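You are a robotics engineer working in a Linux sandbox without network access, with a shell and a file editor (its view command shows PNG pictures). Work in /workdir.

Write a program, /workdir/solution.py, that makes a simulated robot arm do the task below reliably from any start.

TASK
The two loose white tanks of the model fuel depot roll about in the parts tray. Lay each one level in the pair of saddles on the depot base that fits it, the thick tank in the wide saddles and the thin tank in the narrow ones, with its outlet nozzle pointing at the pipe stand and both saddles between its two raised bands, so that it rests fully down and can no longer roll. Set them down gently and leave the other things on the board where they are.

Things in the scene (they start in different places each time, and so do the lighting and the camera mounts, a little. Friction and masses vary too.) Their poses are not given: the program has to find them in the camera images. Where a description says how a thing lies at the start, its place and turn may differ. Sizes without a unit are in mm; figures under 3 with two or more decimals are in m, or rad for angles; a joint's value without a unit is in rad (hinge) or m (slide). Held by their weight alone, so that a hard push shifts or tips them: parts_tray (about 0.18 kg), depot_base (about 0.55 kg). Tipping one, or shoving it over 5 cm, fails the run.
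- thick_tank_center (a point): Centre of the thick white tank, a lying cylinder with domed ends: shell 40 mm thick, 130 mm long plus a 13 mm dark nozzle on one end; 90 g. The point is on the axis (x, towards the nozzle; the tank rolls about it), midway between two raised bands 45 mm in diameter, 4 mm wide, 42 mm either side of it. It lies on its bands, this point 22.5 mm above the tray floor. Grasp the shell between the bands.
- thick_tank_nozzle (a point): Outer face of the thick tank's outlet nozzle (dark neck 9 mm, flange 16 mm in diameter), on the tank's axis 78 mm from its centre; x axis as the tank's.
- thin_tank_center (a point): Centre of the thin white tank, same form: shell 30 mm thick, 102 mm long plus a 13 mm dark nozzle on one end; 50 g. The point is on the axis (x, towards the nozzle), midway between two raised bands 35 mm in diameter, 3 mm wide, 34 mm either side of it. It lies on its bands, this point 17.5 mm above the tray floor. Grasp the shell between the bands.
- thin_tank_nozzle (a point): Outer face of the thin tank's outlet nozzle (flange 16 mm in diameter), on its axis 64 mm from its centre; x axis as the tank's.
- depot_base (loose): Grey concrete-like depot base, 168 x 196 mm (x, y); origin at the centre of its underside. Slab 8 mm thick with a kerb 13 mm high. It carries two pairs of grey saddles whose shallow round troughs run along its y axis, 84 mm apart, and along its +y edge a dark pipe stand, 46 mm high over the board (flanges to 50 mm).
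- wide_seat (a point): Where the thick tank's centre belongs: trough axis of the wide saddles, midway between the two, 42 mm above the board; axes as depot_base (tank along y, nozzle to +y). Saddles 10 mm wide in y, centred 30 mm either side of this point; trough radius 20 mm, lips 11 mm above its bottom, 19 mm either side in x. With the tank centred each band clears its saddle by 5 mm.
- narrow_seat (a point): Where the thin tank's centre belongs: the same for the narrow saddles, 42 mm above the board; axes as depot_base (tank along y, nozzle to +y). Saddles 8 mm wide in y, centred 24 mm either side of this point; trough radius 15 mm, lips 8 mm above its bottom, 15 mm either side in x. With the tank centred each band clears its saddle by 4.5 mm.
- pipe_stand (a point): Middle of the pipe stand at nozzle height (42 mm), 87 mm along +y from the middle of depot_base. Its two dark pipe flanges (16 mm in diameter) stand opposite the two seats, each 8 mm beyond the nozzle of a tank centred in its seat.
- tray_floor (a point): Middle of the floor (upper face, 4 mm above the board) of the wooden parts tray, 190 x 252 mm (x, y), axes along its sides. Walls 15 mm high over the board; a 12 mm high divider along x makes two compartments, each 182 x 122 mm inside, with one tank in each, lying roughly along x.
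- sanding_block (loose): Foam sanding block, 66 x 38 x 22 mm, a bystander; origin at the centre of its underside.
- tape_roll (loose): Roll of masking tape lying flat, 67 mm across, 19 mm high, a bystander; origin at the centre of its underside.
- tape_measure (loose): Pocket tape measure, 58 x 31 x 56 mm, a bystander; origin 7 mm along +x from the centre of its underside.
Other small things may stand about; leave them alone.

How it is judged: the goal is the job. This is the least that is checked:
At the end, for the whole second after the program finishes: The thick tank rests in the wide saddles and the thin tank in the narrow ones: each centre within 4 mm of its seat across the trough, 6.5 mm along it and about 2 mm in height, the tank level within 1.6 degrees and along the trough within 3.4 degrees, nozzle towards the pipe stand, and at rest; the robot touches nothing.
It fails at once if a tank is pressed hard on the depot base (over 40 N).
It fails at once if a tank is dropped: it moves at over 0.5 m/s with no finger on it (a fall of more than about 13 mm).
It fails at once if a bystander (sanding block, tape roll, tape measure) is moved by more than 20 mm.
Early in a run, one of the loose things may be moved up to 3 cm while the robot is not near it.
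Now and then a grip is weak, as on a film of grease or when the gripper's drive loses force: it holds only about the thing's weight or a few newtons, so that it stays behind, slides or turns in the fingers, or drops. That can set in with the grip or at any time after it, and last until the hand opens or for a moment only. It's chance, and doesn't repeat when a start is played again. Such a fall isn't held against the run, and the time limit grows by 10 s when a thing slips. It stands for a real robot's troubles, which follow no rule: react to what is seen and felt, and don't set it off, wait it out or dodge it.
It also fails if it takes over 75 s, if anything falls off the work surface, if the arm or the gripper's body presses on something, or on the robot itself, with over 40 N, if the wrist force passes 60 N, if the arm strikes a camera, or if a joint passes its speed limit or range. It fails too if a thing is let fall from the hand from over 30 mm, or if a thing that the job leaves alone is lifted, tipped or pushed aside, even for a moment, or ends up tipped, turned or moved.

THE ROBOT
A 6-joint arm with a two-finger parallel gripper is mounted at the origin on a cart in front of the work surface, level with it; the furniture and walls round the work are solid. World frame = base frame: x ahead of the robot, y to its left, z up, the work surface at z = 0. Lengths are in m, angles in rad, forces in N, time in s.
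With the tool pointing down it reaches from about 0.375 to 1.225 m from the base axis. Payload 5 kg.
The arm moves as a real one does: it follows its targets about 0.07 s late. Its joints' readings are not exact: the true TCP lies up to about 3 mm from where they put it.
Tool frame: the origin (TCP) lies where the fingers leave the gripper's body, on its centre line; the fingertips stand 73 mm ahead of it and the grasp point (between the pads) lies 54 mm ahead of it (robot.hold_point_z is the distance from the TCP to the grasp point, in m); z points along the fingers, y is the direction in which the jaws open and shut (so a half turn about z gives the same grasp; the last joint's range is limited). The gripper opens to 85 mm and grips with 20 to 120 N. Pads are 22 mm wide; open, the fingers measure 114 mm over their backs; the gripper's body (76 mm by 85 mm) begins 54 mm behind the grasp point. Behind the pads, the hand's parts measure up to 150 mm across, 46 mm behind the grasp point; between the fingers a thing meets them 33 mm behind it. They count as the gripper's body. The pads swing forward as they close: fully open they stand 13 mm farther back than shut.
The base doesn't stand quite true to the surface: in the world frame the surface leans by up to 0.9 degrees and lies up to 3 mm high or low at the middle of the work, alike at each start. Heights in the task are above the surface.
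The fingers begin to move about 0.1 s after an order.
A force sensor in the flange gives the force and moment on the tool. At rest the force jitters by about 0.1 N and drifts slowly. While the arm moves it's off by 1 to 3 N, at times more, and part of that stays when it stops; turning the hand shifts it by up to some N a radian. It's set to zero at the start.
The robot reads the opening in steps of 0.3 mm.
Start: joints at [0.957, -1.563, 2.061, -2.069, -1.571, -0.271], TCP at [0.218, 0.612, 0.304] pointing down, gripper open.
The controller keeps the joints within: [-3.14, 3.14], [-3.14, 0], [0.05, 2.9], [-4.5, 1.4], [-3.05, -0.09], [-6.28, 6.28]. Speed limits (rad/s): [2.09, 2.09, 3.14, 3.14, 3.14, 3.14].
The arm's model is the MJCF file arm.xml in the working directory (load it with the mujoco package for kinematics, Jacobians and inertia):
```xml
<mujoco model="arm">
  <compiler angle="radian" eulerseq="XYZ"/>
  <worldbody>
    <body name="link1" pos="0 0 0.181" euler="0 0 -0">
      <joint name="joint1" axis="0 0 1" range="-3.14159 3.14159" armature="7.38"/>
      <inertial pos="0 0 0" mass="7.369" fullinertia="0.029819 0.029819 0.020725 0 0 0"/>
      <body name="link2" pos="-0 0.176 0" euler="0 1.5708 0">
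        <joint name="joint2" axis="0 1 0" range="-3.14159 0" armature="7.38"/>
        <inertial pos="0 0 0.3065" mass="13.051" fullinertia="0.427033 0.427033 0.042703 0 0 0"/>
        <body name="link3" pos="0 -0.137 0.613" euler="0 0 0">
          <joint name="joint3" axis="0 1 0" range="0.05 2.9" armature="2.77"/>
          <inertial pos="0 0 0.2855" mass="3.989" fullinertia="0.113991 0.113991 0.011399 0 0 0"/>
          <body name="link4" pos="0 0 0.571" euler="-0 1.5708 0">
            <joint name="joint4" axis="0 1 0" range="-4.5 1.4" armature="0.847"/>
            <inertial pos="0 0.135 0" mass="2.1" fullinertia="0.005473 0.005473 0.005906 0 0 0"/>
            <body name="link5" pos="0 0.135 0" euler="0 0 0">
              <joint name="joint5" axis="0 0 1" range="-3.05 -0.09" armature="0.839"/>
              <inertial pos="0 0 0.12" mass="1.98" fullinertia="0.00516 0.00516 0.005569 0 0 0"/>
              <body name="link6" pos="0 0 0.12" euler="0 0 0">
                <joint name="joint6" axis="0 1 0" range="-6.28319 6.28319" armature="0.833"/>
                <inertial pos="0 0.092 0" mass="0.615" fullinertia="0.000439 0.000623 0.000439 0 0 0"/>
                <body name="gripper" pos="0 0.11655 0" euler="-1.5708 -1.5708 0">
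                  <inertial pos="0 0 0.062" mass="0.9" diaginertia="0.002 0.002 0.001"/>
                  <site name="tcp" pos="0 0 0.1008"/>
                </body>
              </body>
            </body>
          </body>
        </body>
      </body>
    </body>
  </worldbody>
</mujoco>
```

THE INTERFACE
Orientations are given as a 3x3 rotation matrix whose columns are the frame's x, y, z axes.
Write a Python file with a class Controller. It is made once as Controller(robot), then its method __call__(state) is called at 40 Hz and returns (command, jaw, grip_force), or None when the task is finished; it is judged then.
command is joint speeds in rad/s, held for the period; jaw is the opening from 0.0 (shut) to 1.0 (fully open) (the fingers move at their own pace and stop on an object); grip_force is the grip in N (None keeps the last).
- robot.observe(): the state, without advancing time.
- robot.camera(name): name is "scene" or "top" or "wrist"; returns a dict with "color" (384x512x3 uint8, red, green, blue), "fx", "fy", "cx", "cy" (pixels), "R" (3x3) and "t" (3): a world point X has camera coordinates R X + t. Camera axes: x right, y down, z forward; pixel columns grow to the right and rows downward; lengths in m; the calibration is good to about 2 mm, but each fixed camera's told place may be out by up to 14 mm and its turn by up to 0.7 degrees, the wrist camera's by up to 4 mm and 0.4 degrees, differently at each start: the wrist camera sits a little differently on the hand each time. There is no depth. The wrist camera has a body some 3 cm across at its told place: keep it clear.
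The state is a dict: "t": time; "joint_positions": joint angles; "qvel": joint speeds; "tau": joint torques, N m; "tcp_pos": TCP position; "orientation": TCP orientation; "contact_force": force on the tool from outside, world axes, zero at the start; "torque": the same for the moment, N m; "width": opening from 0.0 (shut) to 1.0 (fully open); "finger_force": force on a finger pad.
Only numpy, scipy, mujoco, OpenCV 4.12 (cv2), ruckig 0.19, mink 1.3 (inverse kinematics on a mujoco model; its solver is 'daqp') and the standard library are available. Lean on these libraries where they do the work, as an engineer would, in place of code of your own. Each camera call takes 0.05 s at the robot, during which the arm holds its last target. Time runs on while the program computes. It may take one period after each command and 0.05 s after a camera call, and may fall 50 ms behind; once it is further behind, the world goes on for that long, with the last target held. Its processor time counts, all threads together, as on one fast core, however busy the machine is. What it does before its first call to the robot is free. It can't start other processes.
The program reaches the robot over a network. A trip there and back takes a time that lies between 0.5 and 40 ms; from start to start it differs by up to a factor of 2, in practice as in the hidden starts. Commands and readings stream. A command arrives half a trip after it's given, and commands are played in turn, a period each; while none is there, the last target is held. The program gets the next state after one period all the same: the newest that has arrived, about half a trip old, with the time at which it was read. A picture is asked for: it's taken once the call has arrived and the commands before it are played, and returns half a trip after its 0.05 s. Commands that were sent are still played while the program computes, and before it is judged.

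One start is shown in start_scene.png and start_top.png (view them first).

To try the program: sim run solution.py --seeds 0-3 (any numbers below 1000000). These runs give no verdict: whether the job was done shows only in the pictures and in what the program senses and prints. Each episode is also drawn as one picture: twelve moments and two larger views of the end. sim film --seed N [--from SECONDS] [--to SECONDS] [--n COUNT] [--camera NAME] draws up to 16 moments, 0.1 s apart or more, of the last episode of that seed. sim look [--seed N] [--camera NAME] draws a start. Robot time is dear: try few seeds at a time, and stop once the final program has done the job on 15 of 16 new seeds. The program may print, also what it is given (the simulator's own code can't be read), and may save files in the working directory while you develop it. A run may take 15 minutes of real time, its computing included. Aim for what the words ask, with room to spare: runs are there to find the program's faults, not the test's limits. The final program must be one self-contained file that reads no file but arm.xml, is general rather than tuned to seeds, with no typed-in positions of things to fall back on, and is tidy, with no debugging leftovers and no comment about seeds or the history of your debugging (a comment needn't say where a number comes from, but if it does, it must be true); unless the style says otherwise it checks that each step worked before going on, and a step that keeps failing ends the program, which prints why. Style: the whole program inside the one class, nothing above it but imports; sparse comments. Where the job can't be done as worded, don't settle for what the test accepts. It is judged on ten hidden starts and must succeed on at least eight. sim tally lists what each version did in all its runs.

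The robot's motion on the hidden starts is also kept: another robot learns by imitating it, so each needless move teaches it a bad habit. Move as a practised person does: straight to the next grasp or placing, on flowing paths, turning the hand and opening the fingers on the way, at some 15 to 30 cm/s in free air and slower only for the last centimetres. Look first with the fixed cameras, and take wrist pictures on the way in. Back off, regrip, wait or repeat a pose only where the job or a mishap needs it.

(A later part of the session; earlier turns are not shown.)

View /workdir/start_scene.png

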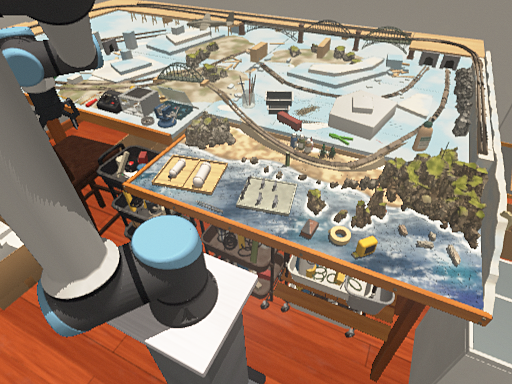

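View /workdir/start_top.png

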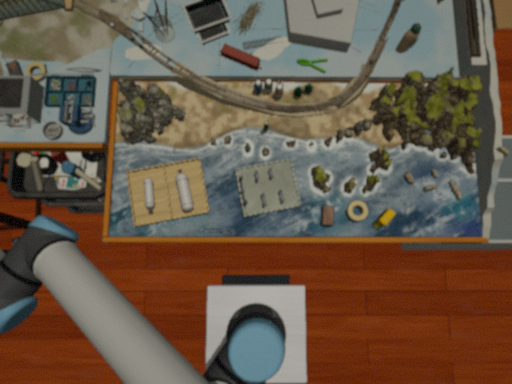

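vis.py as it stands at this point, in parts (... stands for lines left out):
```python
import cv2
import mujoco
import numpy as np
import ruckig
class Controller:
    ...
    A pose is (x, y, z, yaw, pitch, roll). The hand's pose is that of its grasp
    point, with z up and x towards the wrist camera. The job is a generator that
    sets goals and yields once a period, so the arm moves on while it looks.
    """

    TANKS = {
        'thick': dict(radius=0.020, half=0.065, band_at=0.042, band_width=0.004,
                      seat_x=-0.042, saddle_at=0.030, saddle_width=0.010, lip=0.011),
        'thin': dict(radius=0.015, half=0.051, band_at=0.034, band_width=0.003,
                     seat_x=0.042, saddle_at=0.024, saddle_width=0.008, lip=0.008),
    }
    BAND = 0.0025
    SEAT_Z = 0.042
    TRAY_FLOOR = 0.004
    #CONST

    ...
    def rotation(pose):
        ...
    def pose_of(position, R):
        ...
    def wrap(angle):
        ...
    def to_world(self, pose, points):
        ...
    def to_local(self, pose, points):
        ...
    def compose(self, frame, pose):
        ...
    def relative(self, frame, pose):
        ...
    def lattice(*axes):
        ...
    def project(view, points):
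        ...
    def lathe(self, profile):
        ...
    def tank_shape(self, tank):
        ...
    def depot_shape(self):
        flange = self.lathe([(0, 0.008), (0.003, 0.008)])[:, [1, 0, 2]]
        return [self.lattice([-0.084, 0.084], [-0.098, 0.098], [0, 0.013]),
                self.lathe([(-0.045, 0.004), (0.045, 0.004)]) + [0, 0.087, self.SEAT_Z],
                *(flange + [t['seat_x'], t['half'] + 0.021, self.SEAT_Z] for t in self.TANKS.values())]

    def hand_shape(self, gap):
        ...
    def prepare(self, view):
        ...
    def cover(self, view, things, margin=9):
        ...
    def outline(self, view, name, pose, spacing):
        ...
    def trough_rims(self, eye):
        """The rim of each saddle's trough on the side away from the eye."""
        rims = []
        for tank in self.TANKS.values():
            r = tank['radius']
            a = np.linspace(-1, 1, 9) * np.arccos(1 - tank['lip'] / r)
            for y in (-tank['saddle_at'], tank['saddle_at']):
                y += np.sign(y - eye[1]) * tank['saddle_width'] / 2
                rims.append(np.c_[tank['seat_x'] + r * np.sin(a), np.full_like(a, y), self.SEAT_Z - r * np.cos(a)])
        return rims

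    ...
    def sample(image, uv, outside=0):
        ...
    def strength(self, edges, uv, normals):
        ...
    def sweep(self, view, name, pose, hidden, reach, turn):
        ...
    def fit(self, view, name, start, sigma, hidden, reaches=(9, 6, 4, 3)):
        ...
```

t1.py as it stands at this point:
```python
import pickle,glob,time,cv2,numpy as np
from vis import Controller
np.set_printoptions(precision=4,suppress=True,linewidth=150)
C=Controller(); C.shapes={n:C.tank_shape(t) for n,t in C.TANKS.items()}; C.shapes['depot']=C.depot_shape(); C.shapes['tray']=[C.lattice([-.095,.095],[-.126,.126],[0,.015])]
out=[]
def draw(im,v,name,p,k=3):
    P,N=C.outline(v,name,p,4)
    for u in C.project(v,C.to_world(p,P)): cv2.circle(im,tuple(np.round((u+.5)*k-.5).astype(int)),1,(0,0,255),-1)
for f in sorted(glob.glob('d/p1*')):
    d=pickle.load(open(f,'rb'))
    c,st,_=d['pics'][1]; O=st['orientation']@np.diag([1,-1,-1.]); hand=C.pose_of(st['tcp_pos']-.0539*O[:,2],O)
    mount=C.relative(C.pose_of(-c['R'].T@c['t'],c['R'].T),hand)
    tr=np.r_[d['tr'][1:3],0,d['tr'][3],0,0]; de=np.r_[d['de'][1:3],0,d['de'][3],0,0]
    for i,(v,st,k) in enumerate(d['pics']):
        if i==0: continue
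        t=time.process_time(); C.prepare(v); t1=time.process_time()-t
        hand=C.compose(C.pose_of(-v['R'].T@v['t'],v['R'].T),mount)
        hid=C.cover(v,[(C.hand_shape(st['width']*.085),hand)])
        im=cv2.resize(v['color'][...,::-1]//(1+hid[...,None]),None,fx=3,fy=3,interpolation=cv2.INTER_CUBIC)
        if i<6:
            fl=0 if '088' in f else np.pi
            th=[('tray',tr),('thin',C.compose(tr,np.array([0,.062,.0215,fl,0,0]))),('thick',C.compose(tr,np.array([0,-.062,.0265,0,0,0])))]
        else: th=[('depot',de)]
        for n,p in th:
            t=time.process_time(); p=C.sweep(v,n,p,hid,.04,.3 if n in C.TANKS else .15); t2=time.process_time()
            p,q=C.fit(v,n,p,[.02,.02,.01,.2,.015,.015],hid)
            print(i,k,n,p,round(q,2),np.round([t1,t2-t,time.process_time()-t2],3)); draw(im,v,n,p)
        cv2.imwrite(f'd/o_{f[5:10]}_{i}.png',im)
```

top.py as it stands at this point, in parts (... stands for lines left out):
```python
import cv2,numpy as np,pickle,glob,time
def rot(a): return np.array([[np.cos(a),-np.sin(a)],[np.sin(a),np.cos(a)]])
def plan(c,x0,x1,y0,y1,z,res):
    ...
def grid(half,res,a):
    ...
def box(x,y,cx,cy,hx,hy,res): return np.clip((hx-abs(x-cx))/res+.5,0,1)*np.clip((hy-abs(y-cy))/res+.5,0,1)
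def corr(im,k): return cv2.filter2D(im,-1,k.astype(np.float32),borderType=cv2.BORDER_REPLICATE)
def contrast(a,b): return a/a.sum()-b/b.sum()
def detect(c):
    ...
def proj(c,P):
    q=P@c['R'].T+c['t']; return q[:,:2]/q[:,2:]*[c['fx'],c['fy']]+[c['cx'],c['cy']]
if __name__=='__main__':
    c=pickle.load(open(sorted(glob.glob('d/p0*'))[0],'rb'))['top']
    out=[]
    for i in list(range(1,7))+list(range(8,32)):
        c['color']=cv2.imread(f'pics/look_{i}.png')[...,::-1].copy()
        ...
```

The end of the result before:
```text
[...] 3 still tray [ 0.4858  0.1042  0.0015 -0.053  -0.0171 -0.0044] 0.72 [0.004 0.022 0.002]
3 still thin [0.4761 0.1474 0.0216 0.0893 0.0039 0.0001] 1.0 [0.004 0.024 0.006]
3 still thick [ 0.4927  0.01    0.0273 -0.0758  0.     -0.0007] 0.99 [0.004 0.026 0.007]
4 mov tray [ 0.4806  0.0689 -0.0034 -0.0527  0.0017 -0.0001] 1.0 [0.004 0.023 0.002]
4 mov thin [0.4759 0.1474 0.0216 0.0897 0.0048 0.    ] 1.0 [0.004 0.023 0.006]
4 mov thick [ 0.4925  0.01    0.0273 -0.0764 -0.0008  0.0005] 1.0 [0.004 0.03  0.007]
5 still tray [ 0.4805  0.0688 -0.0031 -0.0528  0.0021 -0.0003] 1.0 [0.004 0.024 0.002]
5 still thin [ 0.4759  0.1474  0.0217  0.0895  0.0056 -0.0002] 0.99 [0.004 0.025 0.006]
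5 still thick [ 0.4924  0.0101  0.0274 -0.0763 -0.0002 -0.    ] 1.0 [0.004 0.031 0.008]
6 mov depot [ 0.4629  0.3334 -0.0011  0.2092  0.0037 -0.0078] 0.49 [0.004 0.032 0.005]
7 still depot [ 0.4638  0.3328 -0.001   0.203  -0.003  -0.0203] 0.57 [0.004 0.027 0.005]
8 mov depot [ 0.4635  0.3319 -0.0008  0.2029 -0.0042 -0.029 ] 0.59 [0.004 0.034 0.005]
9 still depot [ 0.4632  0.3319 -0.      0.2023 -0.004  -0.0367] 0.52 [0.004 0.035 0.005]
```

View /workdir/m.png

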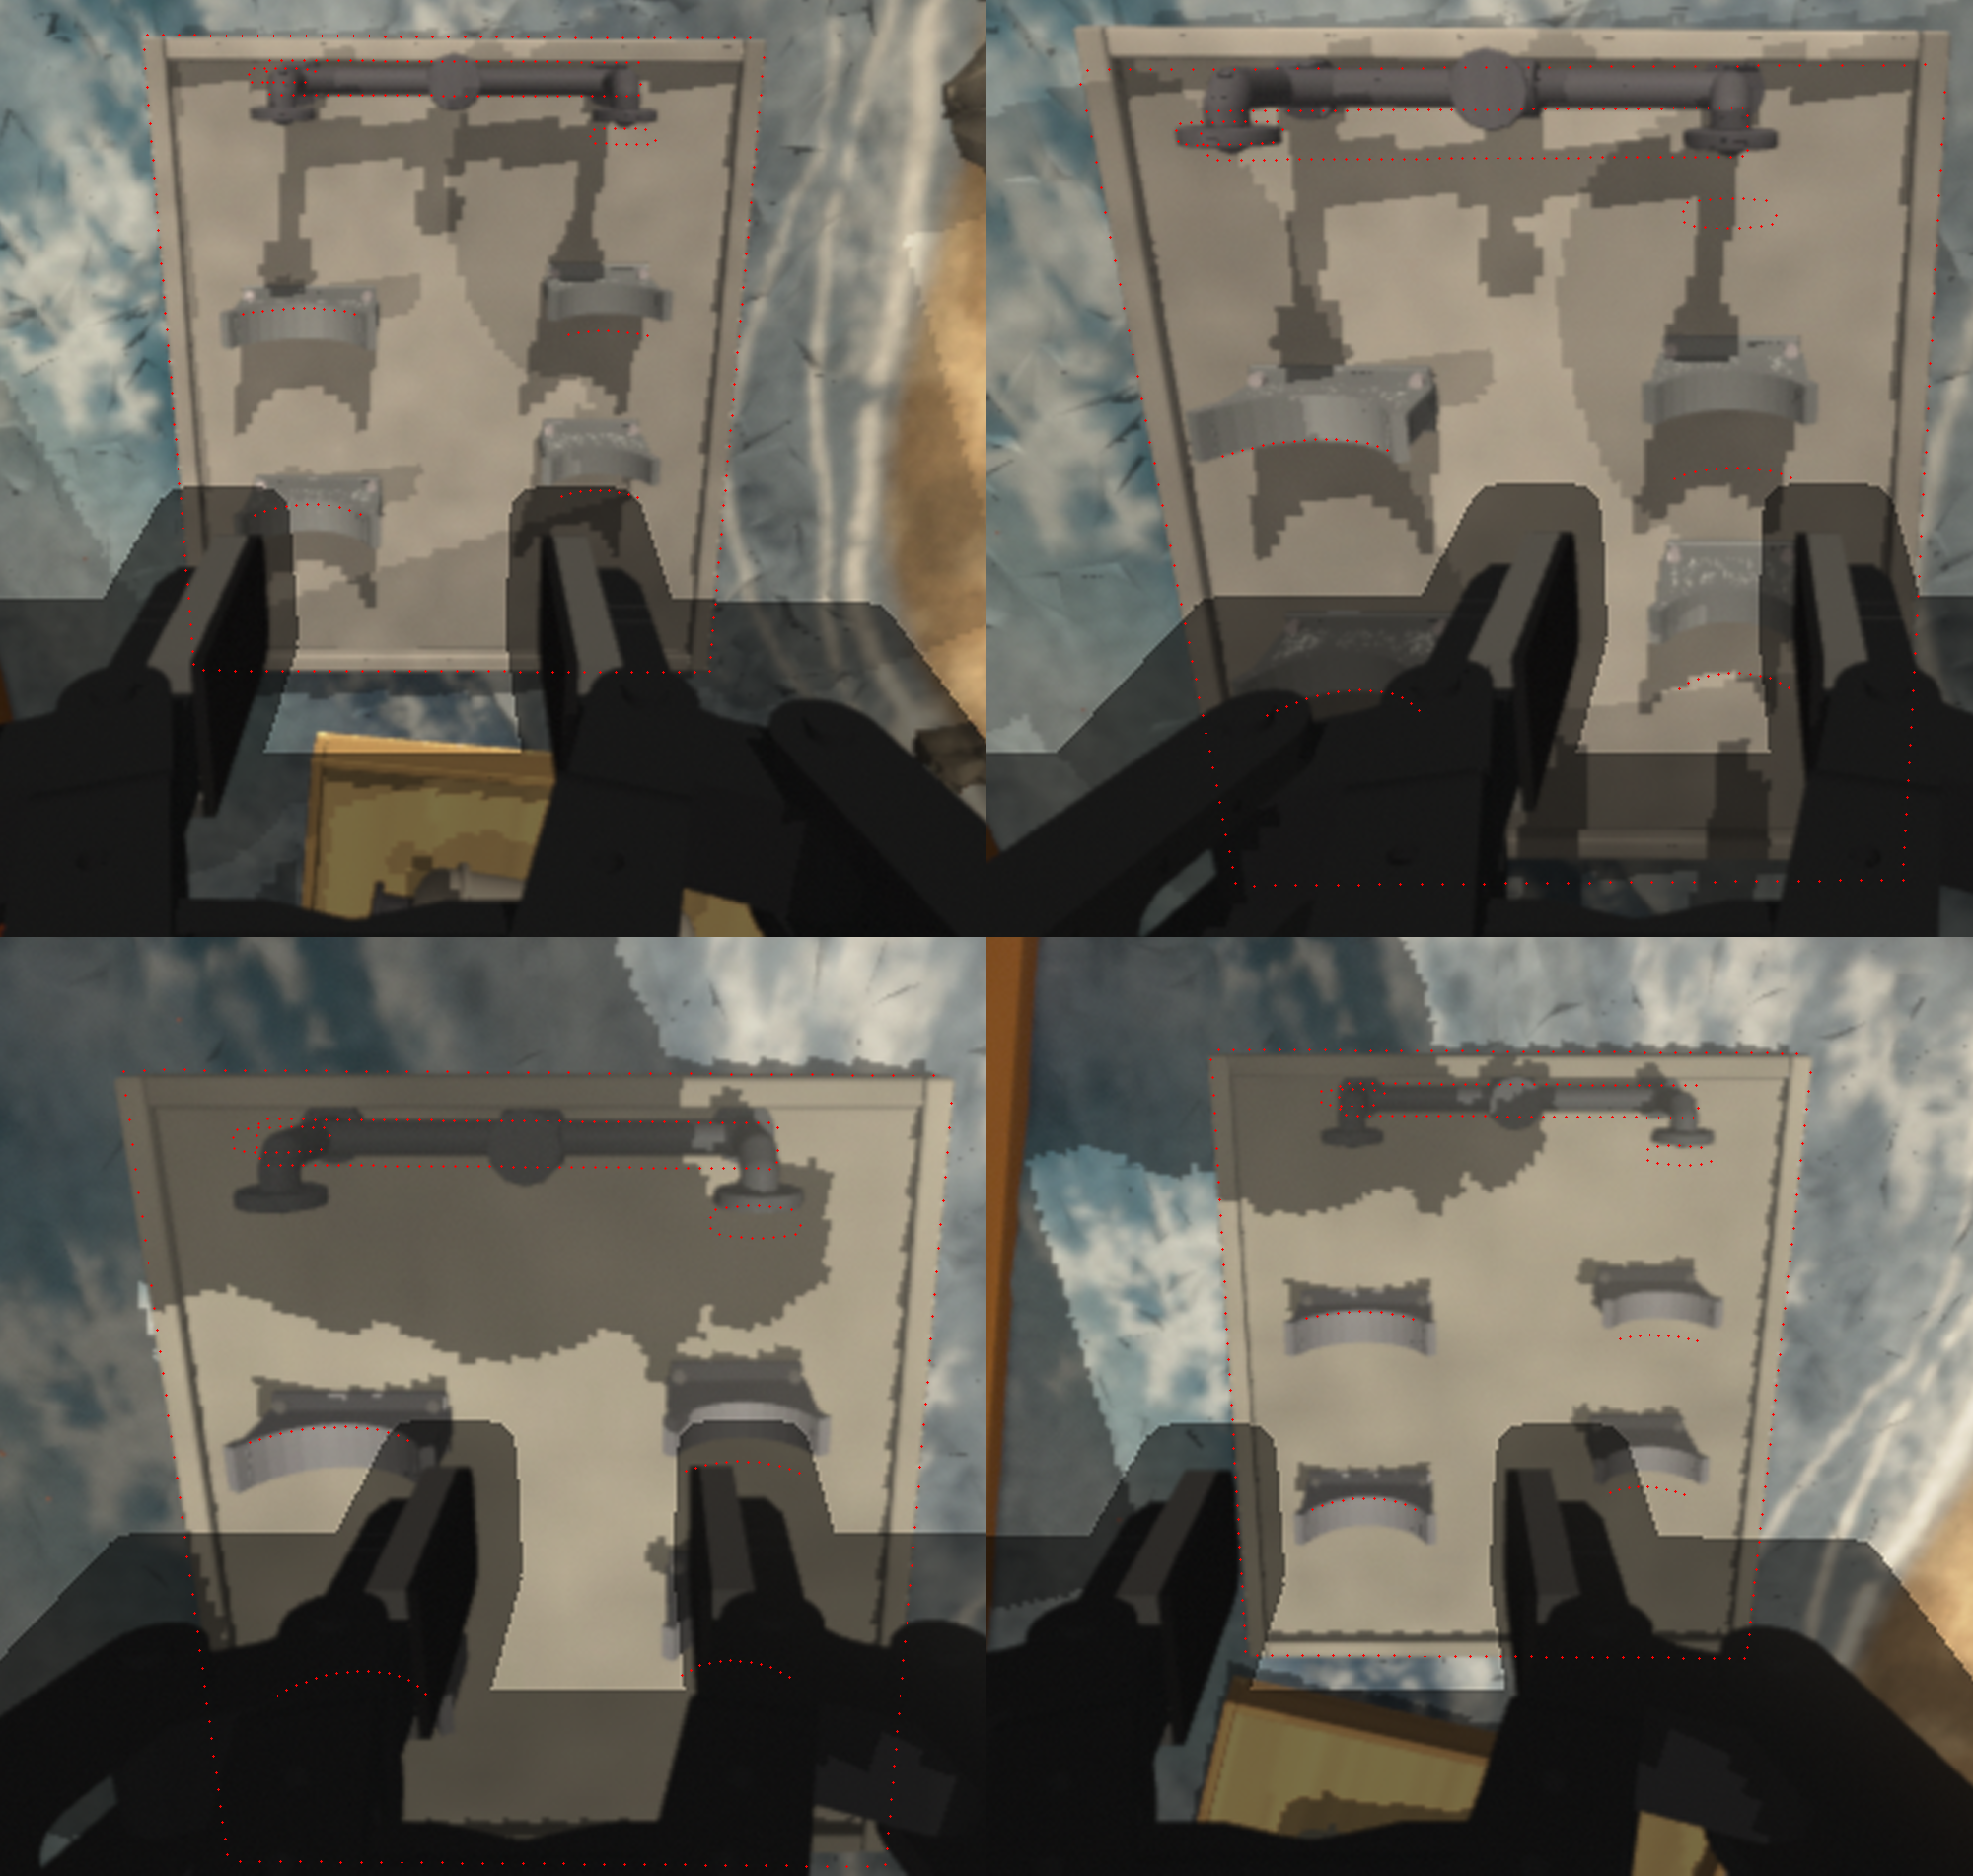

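```bash
cd /workdir; python - <<'E'
s=open('vis.py').read()
s=s.replace("seat_x=-0.042,","seat=(-0.042, -0.010),").replace("seat_x=0.042,","seat=(0.042, 0.004),")
s=s.replace("[t['seat_x'], t['half'] + 0.021, self.SEAT_Z]","[t['seat'][0], t['seat'][1] + t['half'] + 0.021, self.SEAT_Z]")
s=s.replace("""            for y in (-tank['saddle_at'], tank['saddle_at']):
""","""            x, middle = tank['seat']
            for y in (middle - tank['saddle_at'], middle + tank['saddle_at']):
""").replace("tank['seat_x'] + r","x + r")
open('vis.py','w').write(s)
E
cat > t2.py <<'E'
exec(open('t1.py').read().split("for f in sorted")[0])
full=C.shapes['depot']; rims=C.trough_rims
for f in sorted(glob.glob('d/p1*')):
    d=pickle.load(open(f,'rb'))
    c,st,_=d['pics'][1]; O=st['orientation']@np.diag([1,-1,-1.]); hand=C.pose_of(st['tcp_pos']-.0539*O[:,2],O)
    mount=C.relative(C.pose_of(-c['R'].T@c['t'],c['R'].T),hand)
    de=np.array([.4804,.3064,.002,-.1095,0,0]) if '028' in f else np.array([.4638,.3328,-.001,.203,0,0])
    for i in (7,6,8,9):
        v,st,k=d['pics'][i]; C.prepare(v)
        hand=C.compose(C.pose_of(-v['R'].T@v['t'],v['R'].T),mount)
        hid=C.cover(v,[(C.hand_shape(st['width']*.085),hand)],4)
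        C.shapes['slab']=full[:1]
        p,q=C.fit(v,'slab',de,[.02,.02,.01 if i==7 else .001,.2,.01,.01],hid)
        if i==7: de=p
        print(i,p,q)
        eye=C.to_local(p,-v['R'].T@v['t'])
        ys=np.arange(-.007,.007,.0001)
        parts=[r[1:-1] for r in rims(eye)]+[np.c_[np.r_[-.03:-.01:5j,.01:.03:5j],[.087+k]*10,[.042]*10] for k in (-.004,.004)]+[np.c_[x+np.array([-.0065,-.006,.006,.0065]),[.076]*4,[.042]*4] for x in (-.042,.042)]
        o=[]
        for r in parts:
            uv=C.project(v,C.to_world(p,r[:,None]+ys[:,None]*[0,1,0])); n=uv[:,-1]-uv[:,0]; n/=np.linalg.norm(n,axis=1)[:,None]
            s=C.strength(v['edges'],uv,n).mean(0)*(1-.5*(ys/.007)**2); o.append(ys[s.argmax()]*1000 if not C.sample(hid,uv[:,70:71],1).any() else np.nan)
        print('   ',np.round(o,1))
E
python t2.py; python t1.py | grep depot;  python -c "
import cv2,numpy as np
r=lambda a:cv2.imread('d/o_'+a+'.png')
cv2.imwrite('m.png',np.vstack([np.hstack([r('0.028_7')[200:1150,300:1300],r('0.028_9')[200:1150,:1000]]),np.hstack([r('0.088_9')[200:,100:1100],r('0.088_7')[200:1152,300:1300]])]))"
```

View /workdir/m.png

```text
7 [ 0.4804  0.3061  0.0021 -0.1091  0.0011 -0.006 ] 0.9915254237288136
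    [nan 1.7 1.5 1.8 1.1 6.1 1.7 1.5]
6 [ 0.4795  0.3057  0.0017 -0.11    0.0007 -0.008 ] 1.0
    [ 1.9  0.9  1.9  0.8 -3.3  0.3  1.5  1.5]
8 [ 0.4797  0.3061  0.0016 -0.1098 -0.0002 -0.0074] 0.9896907216494846
    [nan 1.8 nan 1.8 1.1 5.8 1.8 1.7]
9 [ 0.4794  0.306   0.0016 -0.1098 -0.0009 -0.0075] 0.989247311827957
    [nan 1.7 nan 1.7 1.1 5.7 1.5 4.8]
7 [ 0.4641  0.332  -0.0009  0.2084  0.0017 -0.0024] 1.0
    [ 1.6  2.   nan  2.2  3.2 -4.8  2.   2. ]
6 [ 0.4629  0.3332 -0.0009  0.209   0.0041 -0.0036] 1.0
    [ 1.8  1.8  1.7  2.  -1.4  2.7  1.8  1.9]
8 [ 0.4636  0.3317 -0.001   0.2065  0.0011 -0.0022] 1.0
    [nan nan nan 2.3 3.4 1.7 1.3 1.5]
9 [ 0.4634  0.3316 -0.0008  0.2063  0.0016 -0.0021] 0.9879518072289156
    [nan nan nan nan 4.  2.1 1.2 1.6]
6 mov depot [ 0.4794  0.3059  0.0014 -0.1098  0.001  -0.014 ] 0.69 [0.004 0.03  0.005]
7 still depot [ 0.4804  0.3065  0.0015 -0.1089  0.0014 -0.021 ] 0.87 [0.004 0.027 0.005]
8 mov depot [ 0.4799  0.3064  0.0012 -0.1084  0.0081 -0.0222] 0.79 [0.004 0.034 0.005]
9 still depot [ 0.4795  0.3066  0.0007 -0.1098  0.0111 -0.0198] 0.74 [0.004 0.039 0.006]
6 mov depot [ 0.4626  0.3345 -0.0008  0.2082  0.0033 -0.0195] 0.6 [0.004 0.033 0.006]
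7 still depot [ 0.4638  0.3334 -0.001   0.2104  0.0033 -0.0179] 0.63 [0.004 0.03  0.005]
8 mov depot [ 0.4637  0.3322 -0.0008  0.2108  0.004  -0.0301] 0.65 [0.004 0.038 0.006]
9 still depot [ 0.4634  0.332   0.0004  0.2083  0.0011 -0.0371] 0.58 [0.005 0.043 0.006]
```

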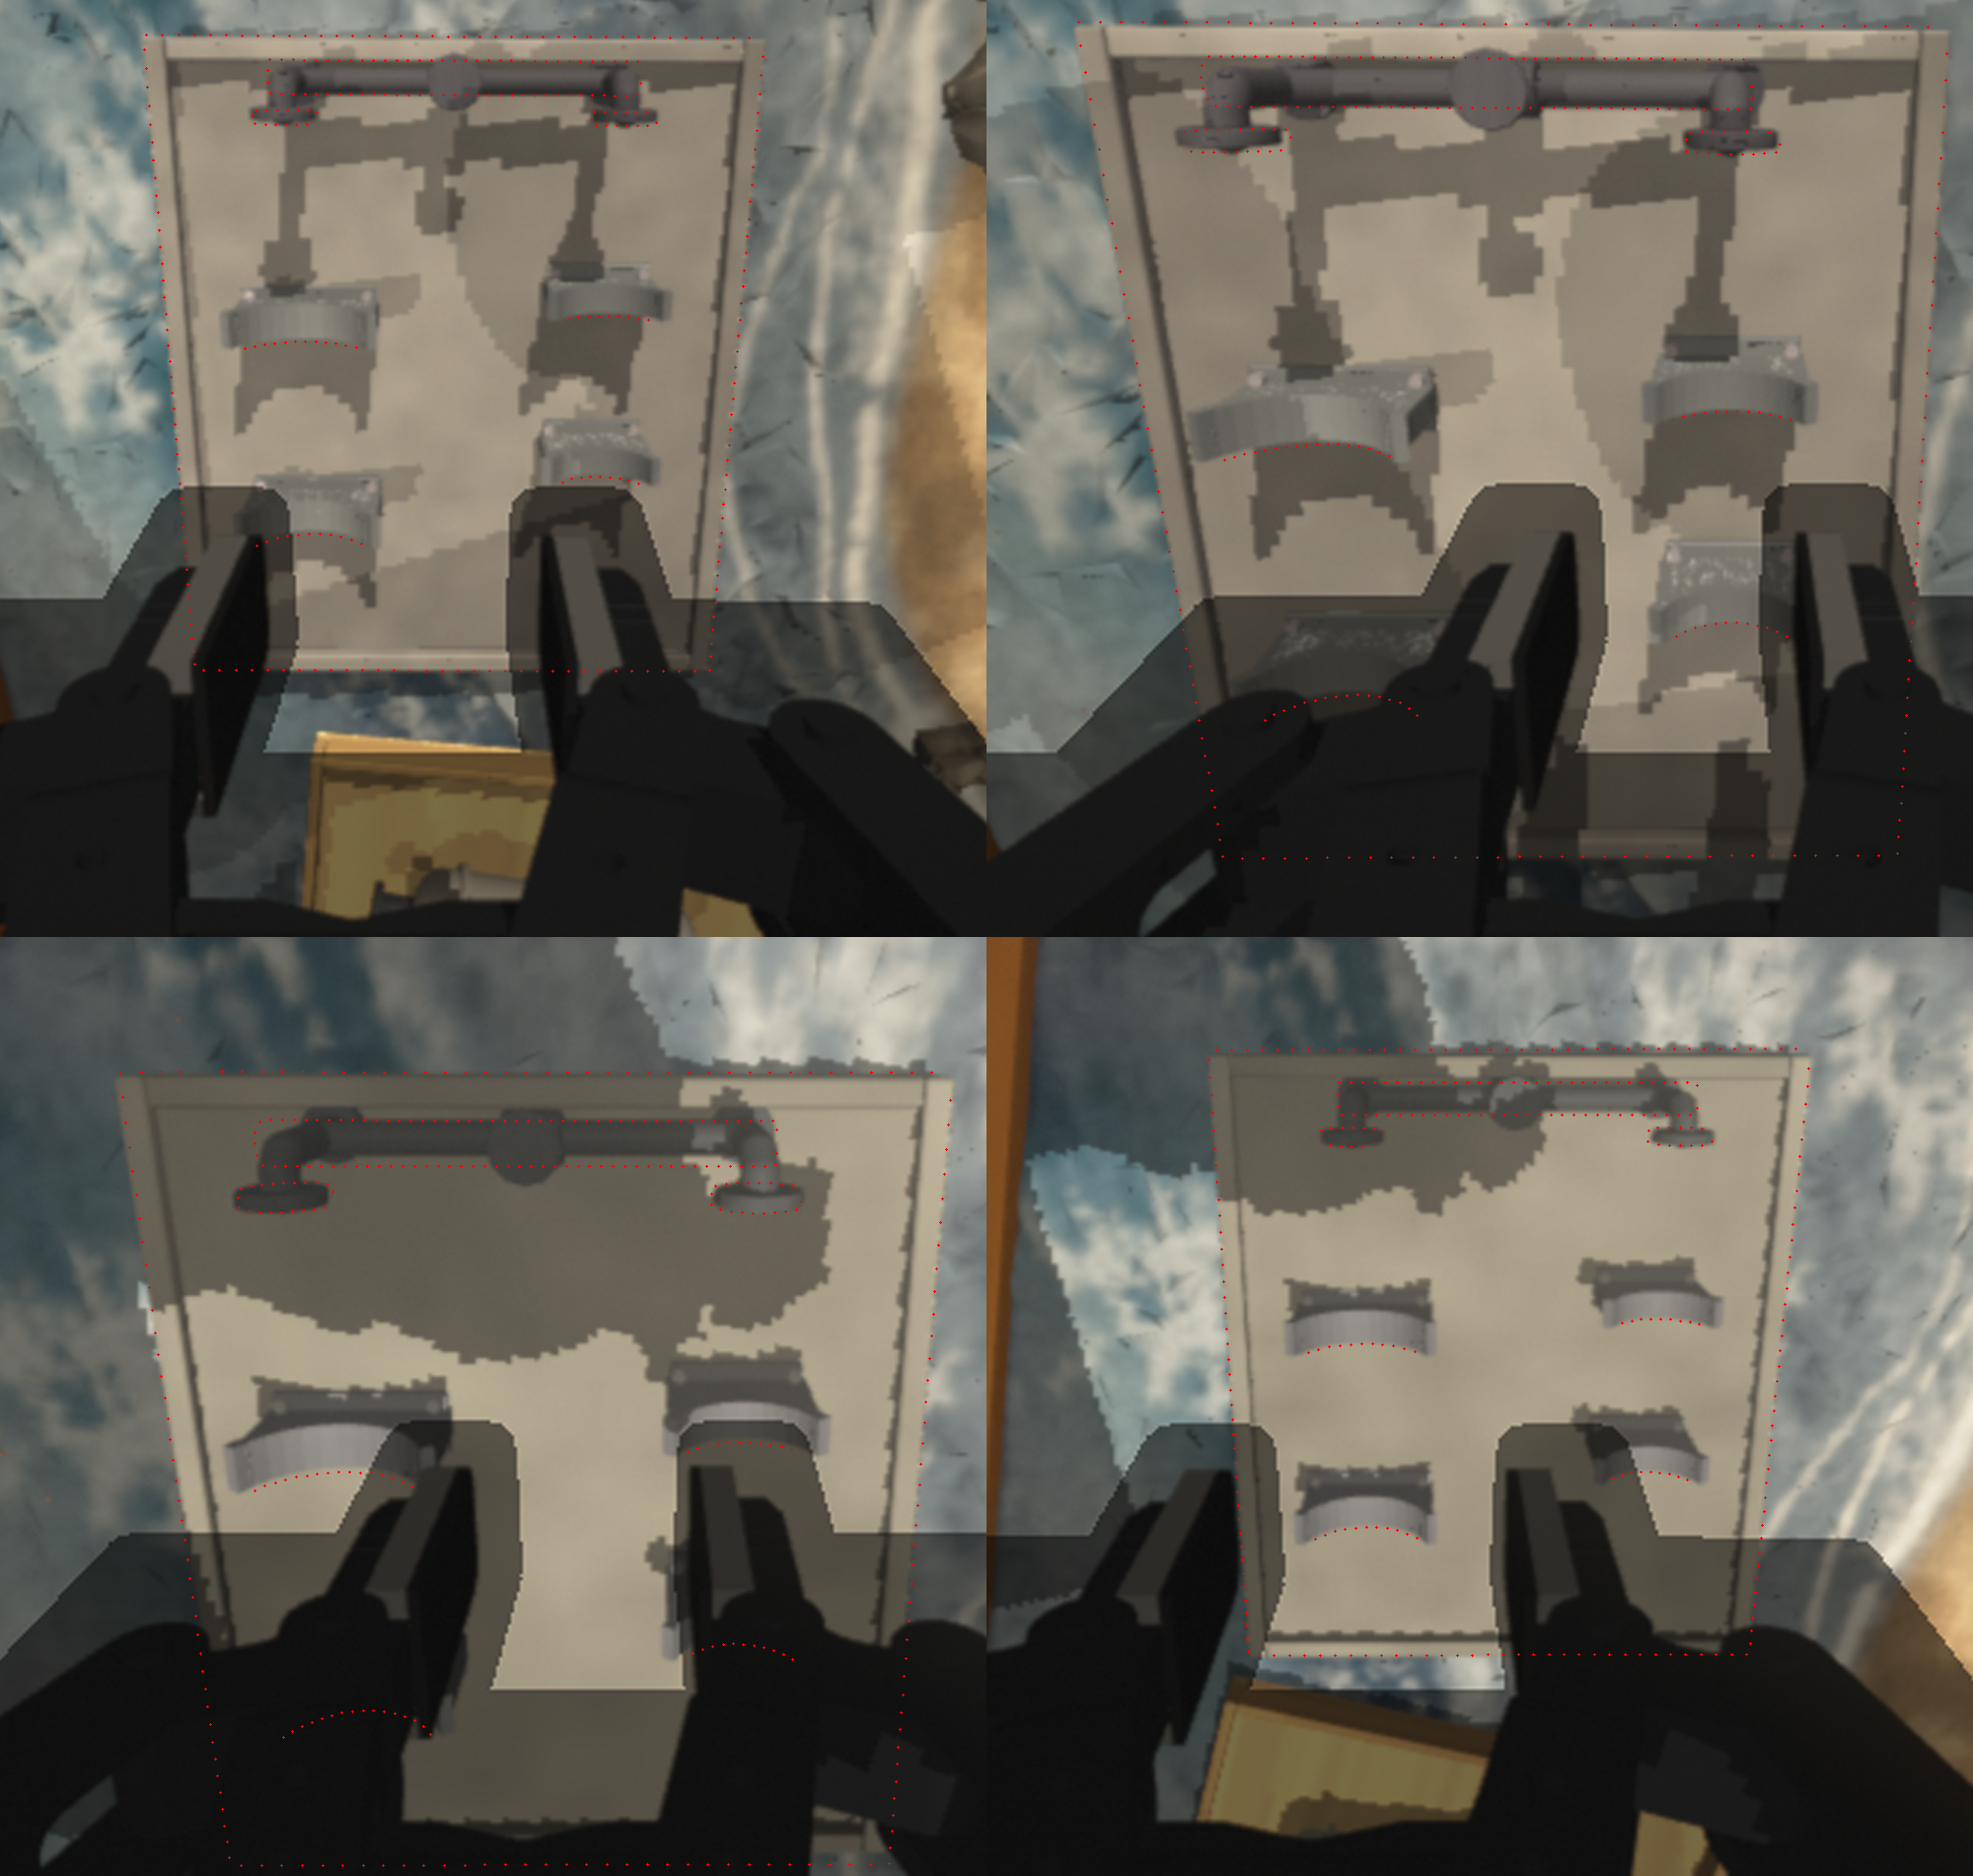

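```bash
cd /workdir; python - <<'E'
s=open('vis.py').read()
s=s.replace("(-0.042, -0.010)","(-0.042, -0.008)").replace("(0.042, 0.004)","(0.042, 0.006)")
s=s.replace("self.lathe([(-0.045, 0.004), (0.045, 0.004)]) + [0, 0.087, self.SEAT_Z]","self.lathe([(-0.046, 0.0042), (0.046, 0.0042)]) + [0, 0.0885, self.SEAT_Z]")
s+='''
    # ---- coarse search in a plan view

    def plan_view(self, view, corner, size, height, pixel):
        """Log colours of the level plane at that height; columns run along x, rows along y."""
        cells = self.lattice(np.arange(0, size[1], pixel), np.arange(0, size[0], pixel), [0])[:, [1, 0, 2]]
        uv = self.project(view, cells + [*corner, height]).reshape(len(np.arange(0, size[1], pixel)), -1, 2)
        blur = max(0.3, 0.4 * np.linalg.norm(uv[len(uv) // 2, 1] - uv[len(uv) // 2, 0]))
        image = cv2.GaussianBlur(view['color'].astype(np.float32), (0, 0), blur)
        return np.log(self.sample(image, uv) + 4)

    def match(self, layers, kernels, yaws, half, pixel):
        """Best summed correlation of the layers with a turned template, and its yaw, at each cell."""
        axis = np.arange(-int(half / pixel), int(half / pixel) + 1) * pixel
        u, v = np.meshgrid(axis, axis)
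        scores = []
        for yaw in yaws:
            x, y = u * np.cos(yaw) + v * np.sin(yaw), v * np.cos(yaw) - u * np.sin(yaw)

            def box(cx, cy, hx, hy):
                return np.clip((hx - abs(x - cx)) / pixel + 0.5, 0, 1) * np.clip((hy - abs(y - cy)) / pixel + 0.5, 0, 1)

            scores.append(sum(cv2.filter2D(layer.astype(np.float32), -1, kernel.astype(np.float32))
                              for layer, kernel in zip(layers, kernels(box))))
        return np.max(scores, 0), yaws[np.argmax(scores, 0)]

    @staticmethod
    def contrast(plus, minus):
        return plus / plus.sum() - minus / minus.sum()

    @staticmethod
    def peak(score, yaw, corner, height, pixel):
        column, row = cv2.minMaxLoc(score)[3]
        return np.array([corner[0] + column * pixel, corner[1] + row * pixel, height, yaw[row, column], 0, 0])

    def find_tray_and_depot(self, view):
        """Searches the arm's reach for a yellow rectangle and a plain grey one with dark fittings."""
        corner, pixel = (0.25, -0.6), 0.004
        plan = self.plan_view(view, corner, (0.6, 1.3), 0.012, pixel)
        red, blue, light = plan[..., 0] - plan[..., 1], plan[..., 2] - plan[..., :2].mean(2), plan.mean(2)

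        def tray(box):
            floor, tanks = box(0, 0, 0.095, 0.126), box(0, 0.063, 0.075, 0.04) + box(0, -0.063, 0.075, 0.04)
            return [self.contrast(floor - tanks, box(0, 0, 0.111, 0.142) - floor)
                    + 0.3 * self.contrast(floor - tanks, tanks)]

        def depot(box):
            slab, inner = box(0, 0, 0.084, 0.098), box(0, 0, 0.076, 0.09)
            saddles = sum(box(t['seat'][0], t['seat'][1] + y, t['radius'], t['saddle_width'] / 2)
                          for t in self.TANKS.values() for y in (-t['saddle_at'], t['saddle_at']))
            pipe = box(0, 0.087, 0.05, 0.005)
            plain = np.clip(inner - saddles - pipe, 0, 1)
            return [0.5 * (self.contrast(saddles, plain) + self.contrast(pipe, plain)),
                    0.5 * self.contrast(box(0, 0, 0.1, 0.114) - slab, slab), -plain / plain.sum()]

        wood = np.clip(-blue, 0, 0.4) * (red < 0.35)
        dark = np.clip(cv2.medianBlur(light, 5) - light, -0.1, 0.25)
        bluish = np.clip(blue - red, -0.1, 0.2)
        busy = np.abs(light - cv2.blur(light, (7, 7))) + np.clip(np.abs(blue) - 0.2, 0, 0.2)
        found = (self.match([wood], tray, np.radians(np.arange(-90, 90, 6)), 0.18, pixel),
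                 self.match([dark, bluish, busy], depot, np.radians(np.arange(-180, 180, 6)), 0.15, pixel))
        return [self.peak(*f, corner, 0, pixel) for f in found]

    def find_tank(self, view, name, centre, reach, count=1):
        """The likeliest places round the centre for a white bar with a dark end."""
        tank, pixel = self.TANKS[name], 0.003
        r, half = tank['radius'], tank['half']
        corner, height = centre[:2] - reach - 0.09, centre[2] + r + self.BAND
        plan = self.plan_view(view, corner, [2 * reach + 0.18] * 2, height, pixel)

        def bar(box):
            body, around = box(0, 0, half - 0.003, r - 0.001), box(0, 0, half + 0.008, r + 0.008)
            sides = around - box(0, 0, half + 0.001, r + 0.001)
            ends = box(0, 0, half + 0.011, r) - box(0, 0, half + 0.001, r)
            return [self.contrast(body, sides) + 0.3 * self.contrast(body, ends),
                    0.3 * self.contrast(box(-half - 0.008, 0, 0.005, 0.006), box(half + 0.008, 0, 0.005, 0.006))]

        light = plan.mean(2)
        nozzle = np.clip(light - cv2.medianBlur(light, 5), -0.4, 0.05)
        score, yaw = self.match([plan.min(2), nozzle], bar, np.radians(np.arange(-180, 180, 7.5)), 0.09, pixel)
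        edge = int(0.09 / pixel)
        score, yaw = score[edge:-edge, edge:-edge].copy(), yaw[edge:-edge, edge:-edge]
        poses = []
        for _ in range(count):
            poses.append(self.peak(score, yaw, corner + edge * pixel, height, pixel))
            cv2.circle(score, cv2.minMaxLoc(score)[3], 8, -np.inf, -1)
        return poses

    def find_tanks_in_tray(self, view):
        """The thick tank is the one that stands out from the tray over the greater area."""
        floors = [self.to_world(self.pose['tray'], [0, y, self.TRAY_FLOOR]) for y in (-0.063, 0.063)]
        areas = []
        for floor in floors:
            plan = self.plan_view(view, floor[:2] - 0.1, (0.2, 0.2), 0.025, 0.002)
            blue = plan[..., 2] - plan[..., :2].mean(2)
            cells = self.lattice(np.arange(0, 0.2, 0.002), np.arange(0, 0.2, 0.002))[:, ::-1] - 0.1
            inside = (np.abs(cells @ self.rotation(self.pose['tray'])[:2, :2]) < [0.085, 0.052]).all(1)
            areas.append(np.mean(blue.ravel()[inside] - np.median(blue.ravel()[inside])))
        for name, i in zip(('thin', 'thick'), np.argsort(areas)):
            self.pose[name] = self.find_tank(view, name, floors[i], 0.048)[0]
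'''
open('vis.py','w').write(s)
E
for s in $(seq 31 60); do sim look --seed $s --camera top; done >/dev/null
cat > t3.py <<'E'
exec(open('t1.py').read().split("for f in sorted")[0])
c=pickle.load(open(sorted(glob.glob('d/p0*'))[0],'rb'))['top']
for i in list(range(1,7))+list(range(8,62)):
    c['color']=cv2.imread(f'pics/look_{i}.png')[...,::-1].copy()
    t=time.process_time();tr,de=C.find_tray_and_depot(c); C.pose=dict(tray=tr,depot=de); C.find_tanks_in_tray(c); 
    if abs(de[3])>.4 or i<3: print(i,de,time.process_time()-t)
    im=cv2.resize(c['color'][...,::-1],None,fx=1.7,fy=1.7,interpolation=cv2.INTER_CUBIC)
    for o,h in ((de,(.084,.098,0)),):
        P=C.to_world(o,np.array([[1,1,0],[1,-1,0],[-1,-1,0],[-1,1,0]])*h+[0,0,.012])
        cv2.polylines(im,[(C.project(c,P)*1.7+.8).astype(np.int32)],False,(0,0,255))
    for n,col in (('thick',(0,0,255)),('thin',(255,0,0))):
        a,b=(C.project(c,C.to_world(C.pose[n],[[-.05,0,0],[.03,0,0]]))*1.7+.8).astype(int); cv2.arrowedLine(im,a,b,col,1,tipLength=.2)
    out.append(im[235:410,170:560])
for k in (0,1): cv2.imwrite(f'm{k}.png',np.vstack([np.hstack(out[i:i+5]) for i in range(30*k,30*k+30,5)]))
E
python t3.py; python t1.py | grep depot
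```

View /workdir/m0.png

View /workdir/m1.png

```text
1 [0.466  0.372  0.     0.2094 0.     0.    ] 0.72977676
2 [ 0.494  -0.04    0.     -0.1047  0.      0.    ] 0.69587292
12 [ 0.442  -0.008   0.      2.9322  0.      0.    ] 0.6660181199999995
6 mov depot [ 0.4794  0.3049  0.0008 -0.1107  0.0052  0.0026] 0.68 [0.004 0.033 0.005]
7 still depot [ 0.4803  0.306   0.002  -0.1092  0.0009 -0.0035] 0.9 [0.004 0.032 0.006]
8 mov depot [ 0.4797  0.306   0.0014 -0.1098 -0.0031 -0.    ] 0.88 [0.004 0.037 0.005]
9 still depot [ 0.4856  0.3055 -0.0015 -0.1112 -0.0064  0.0054] 0.64 [0.004 0.039 0.006]
6 mov depot [ 0.4629  0.3332 -0.0008  0.2091  0.005  -0.0031] 0.7 [0.004 0.03  0.005]
7 still depot [ 0.4641  0.3321 -0.0011  0.2085  0.0026 -0.0043] 0.78 [0.004 0.028 0.005]
8 mov depot [ 0.4637  0.3317 -0.0011  0.207   0.0043 -0.0041] 0.7 [0.004 0.036 0.005]
9 still depot [ 0.4634  0.3317 -0.0005  0.2078  0.0024 -0.0087] 0.66 [0.004 0.039 0.005]
```

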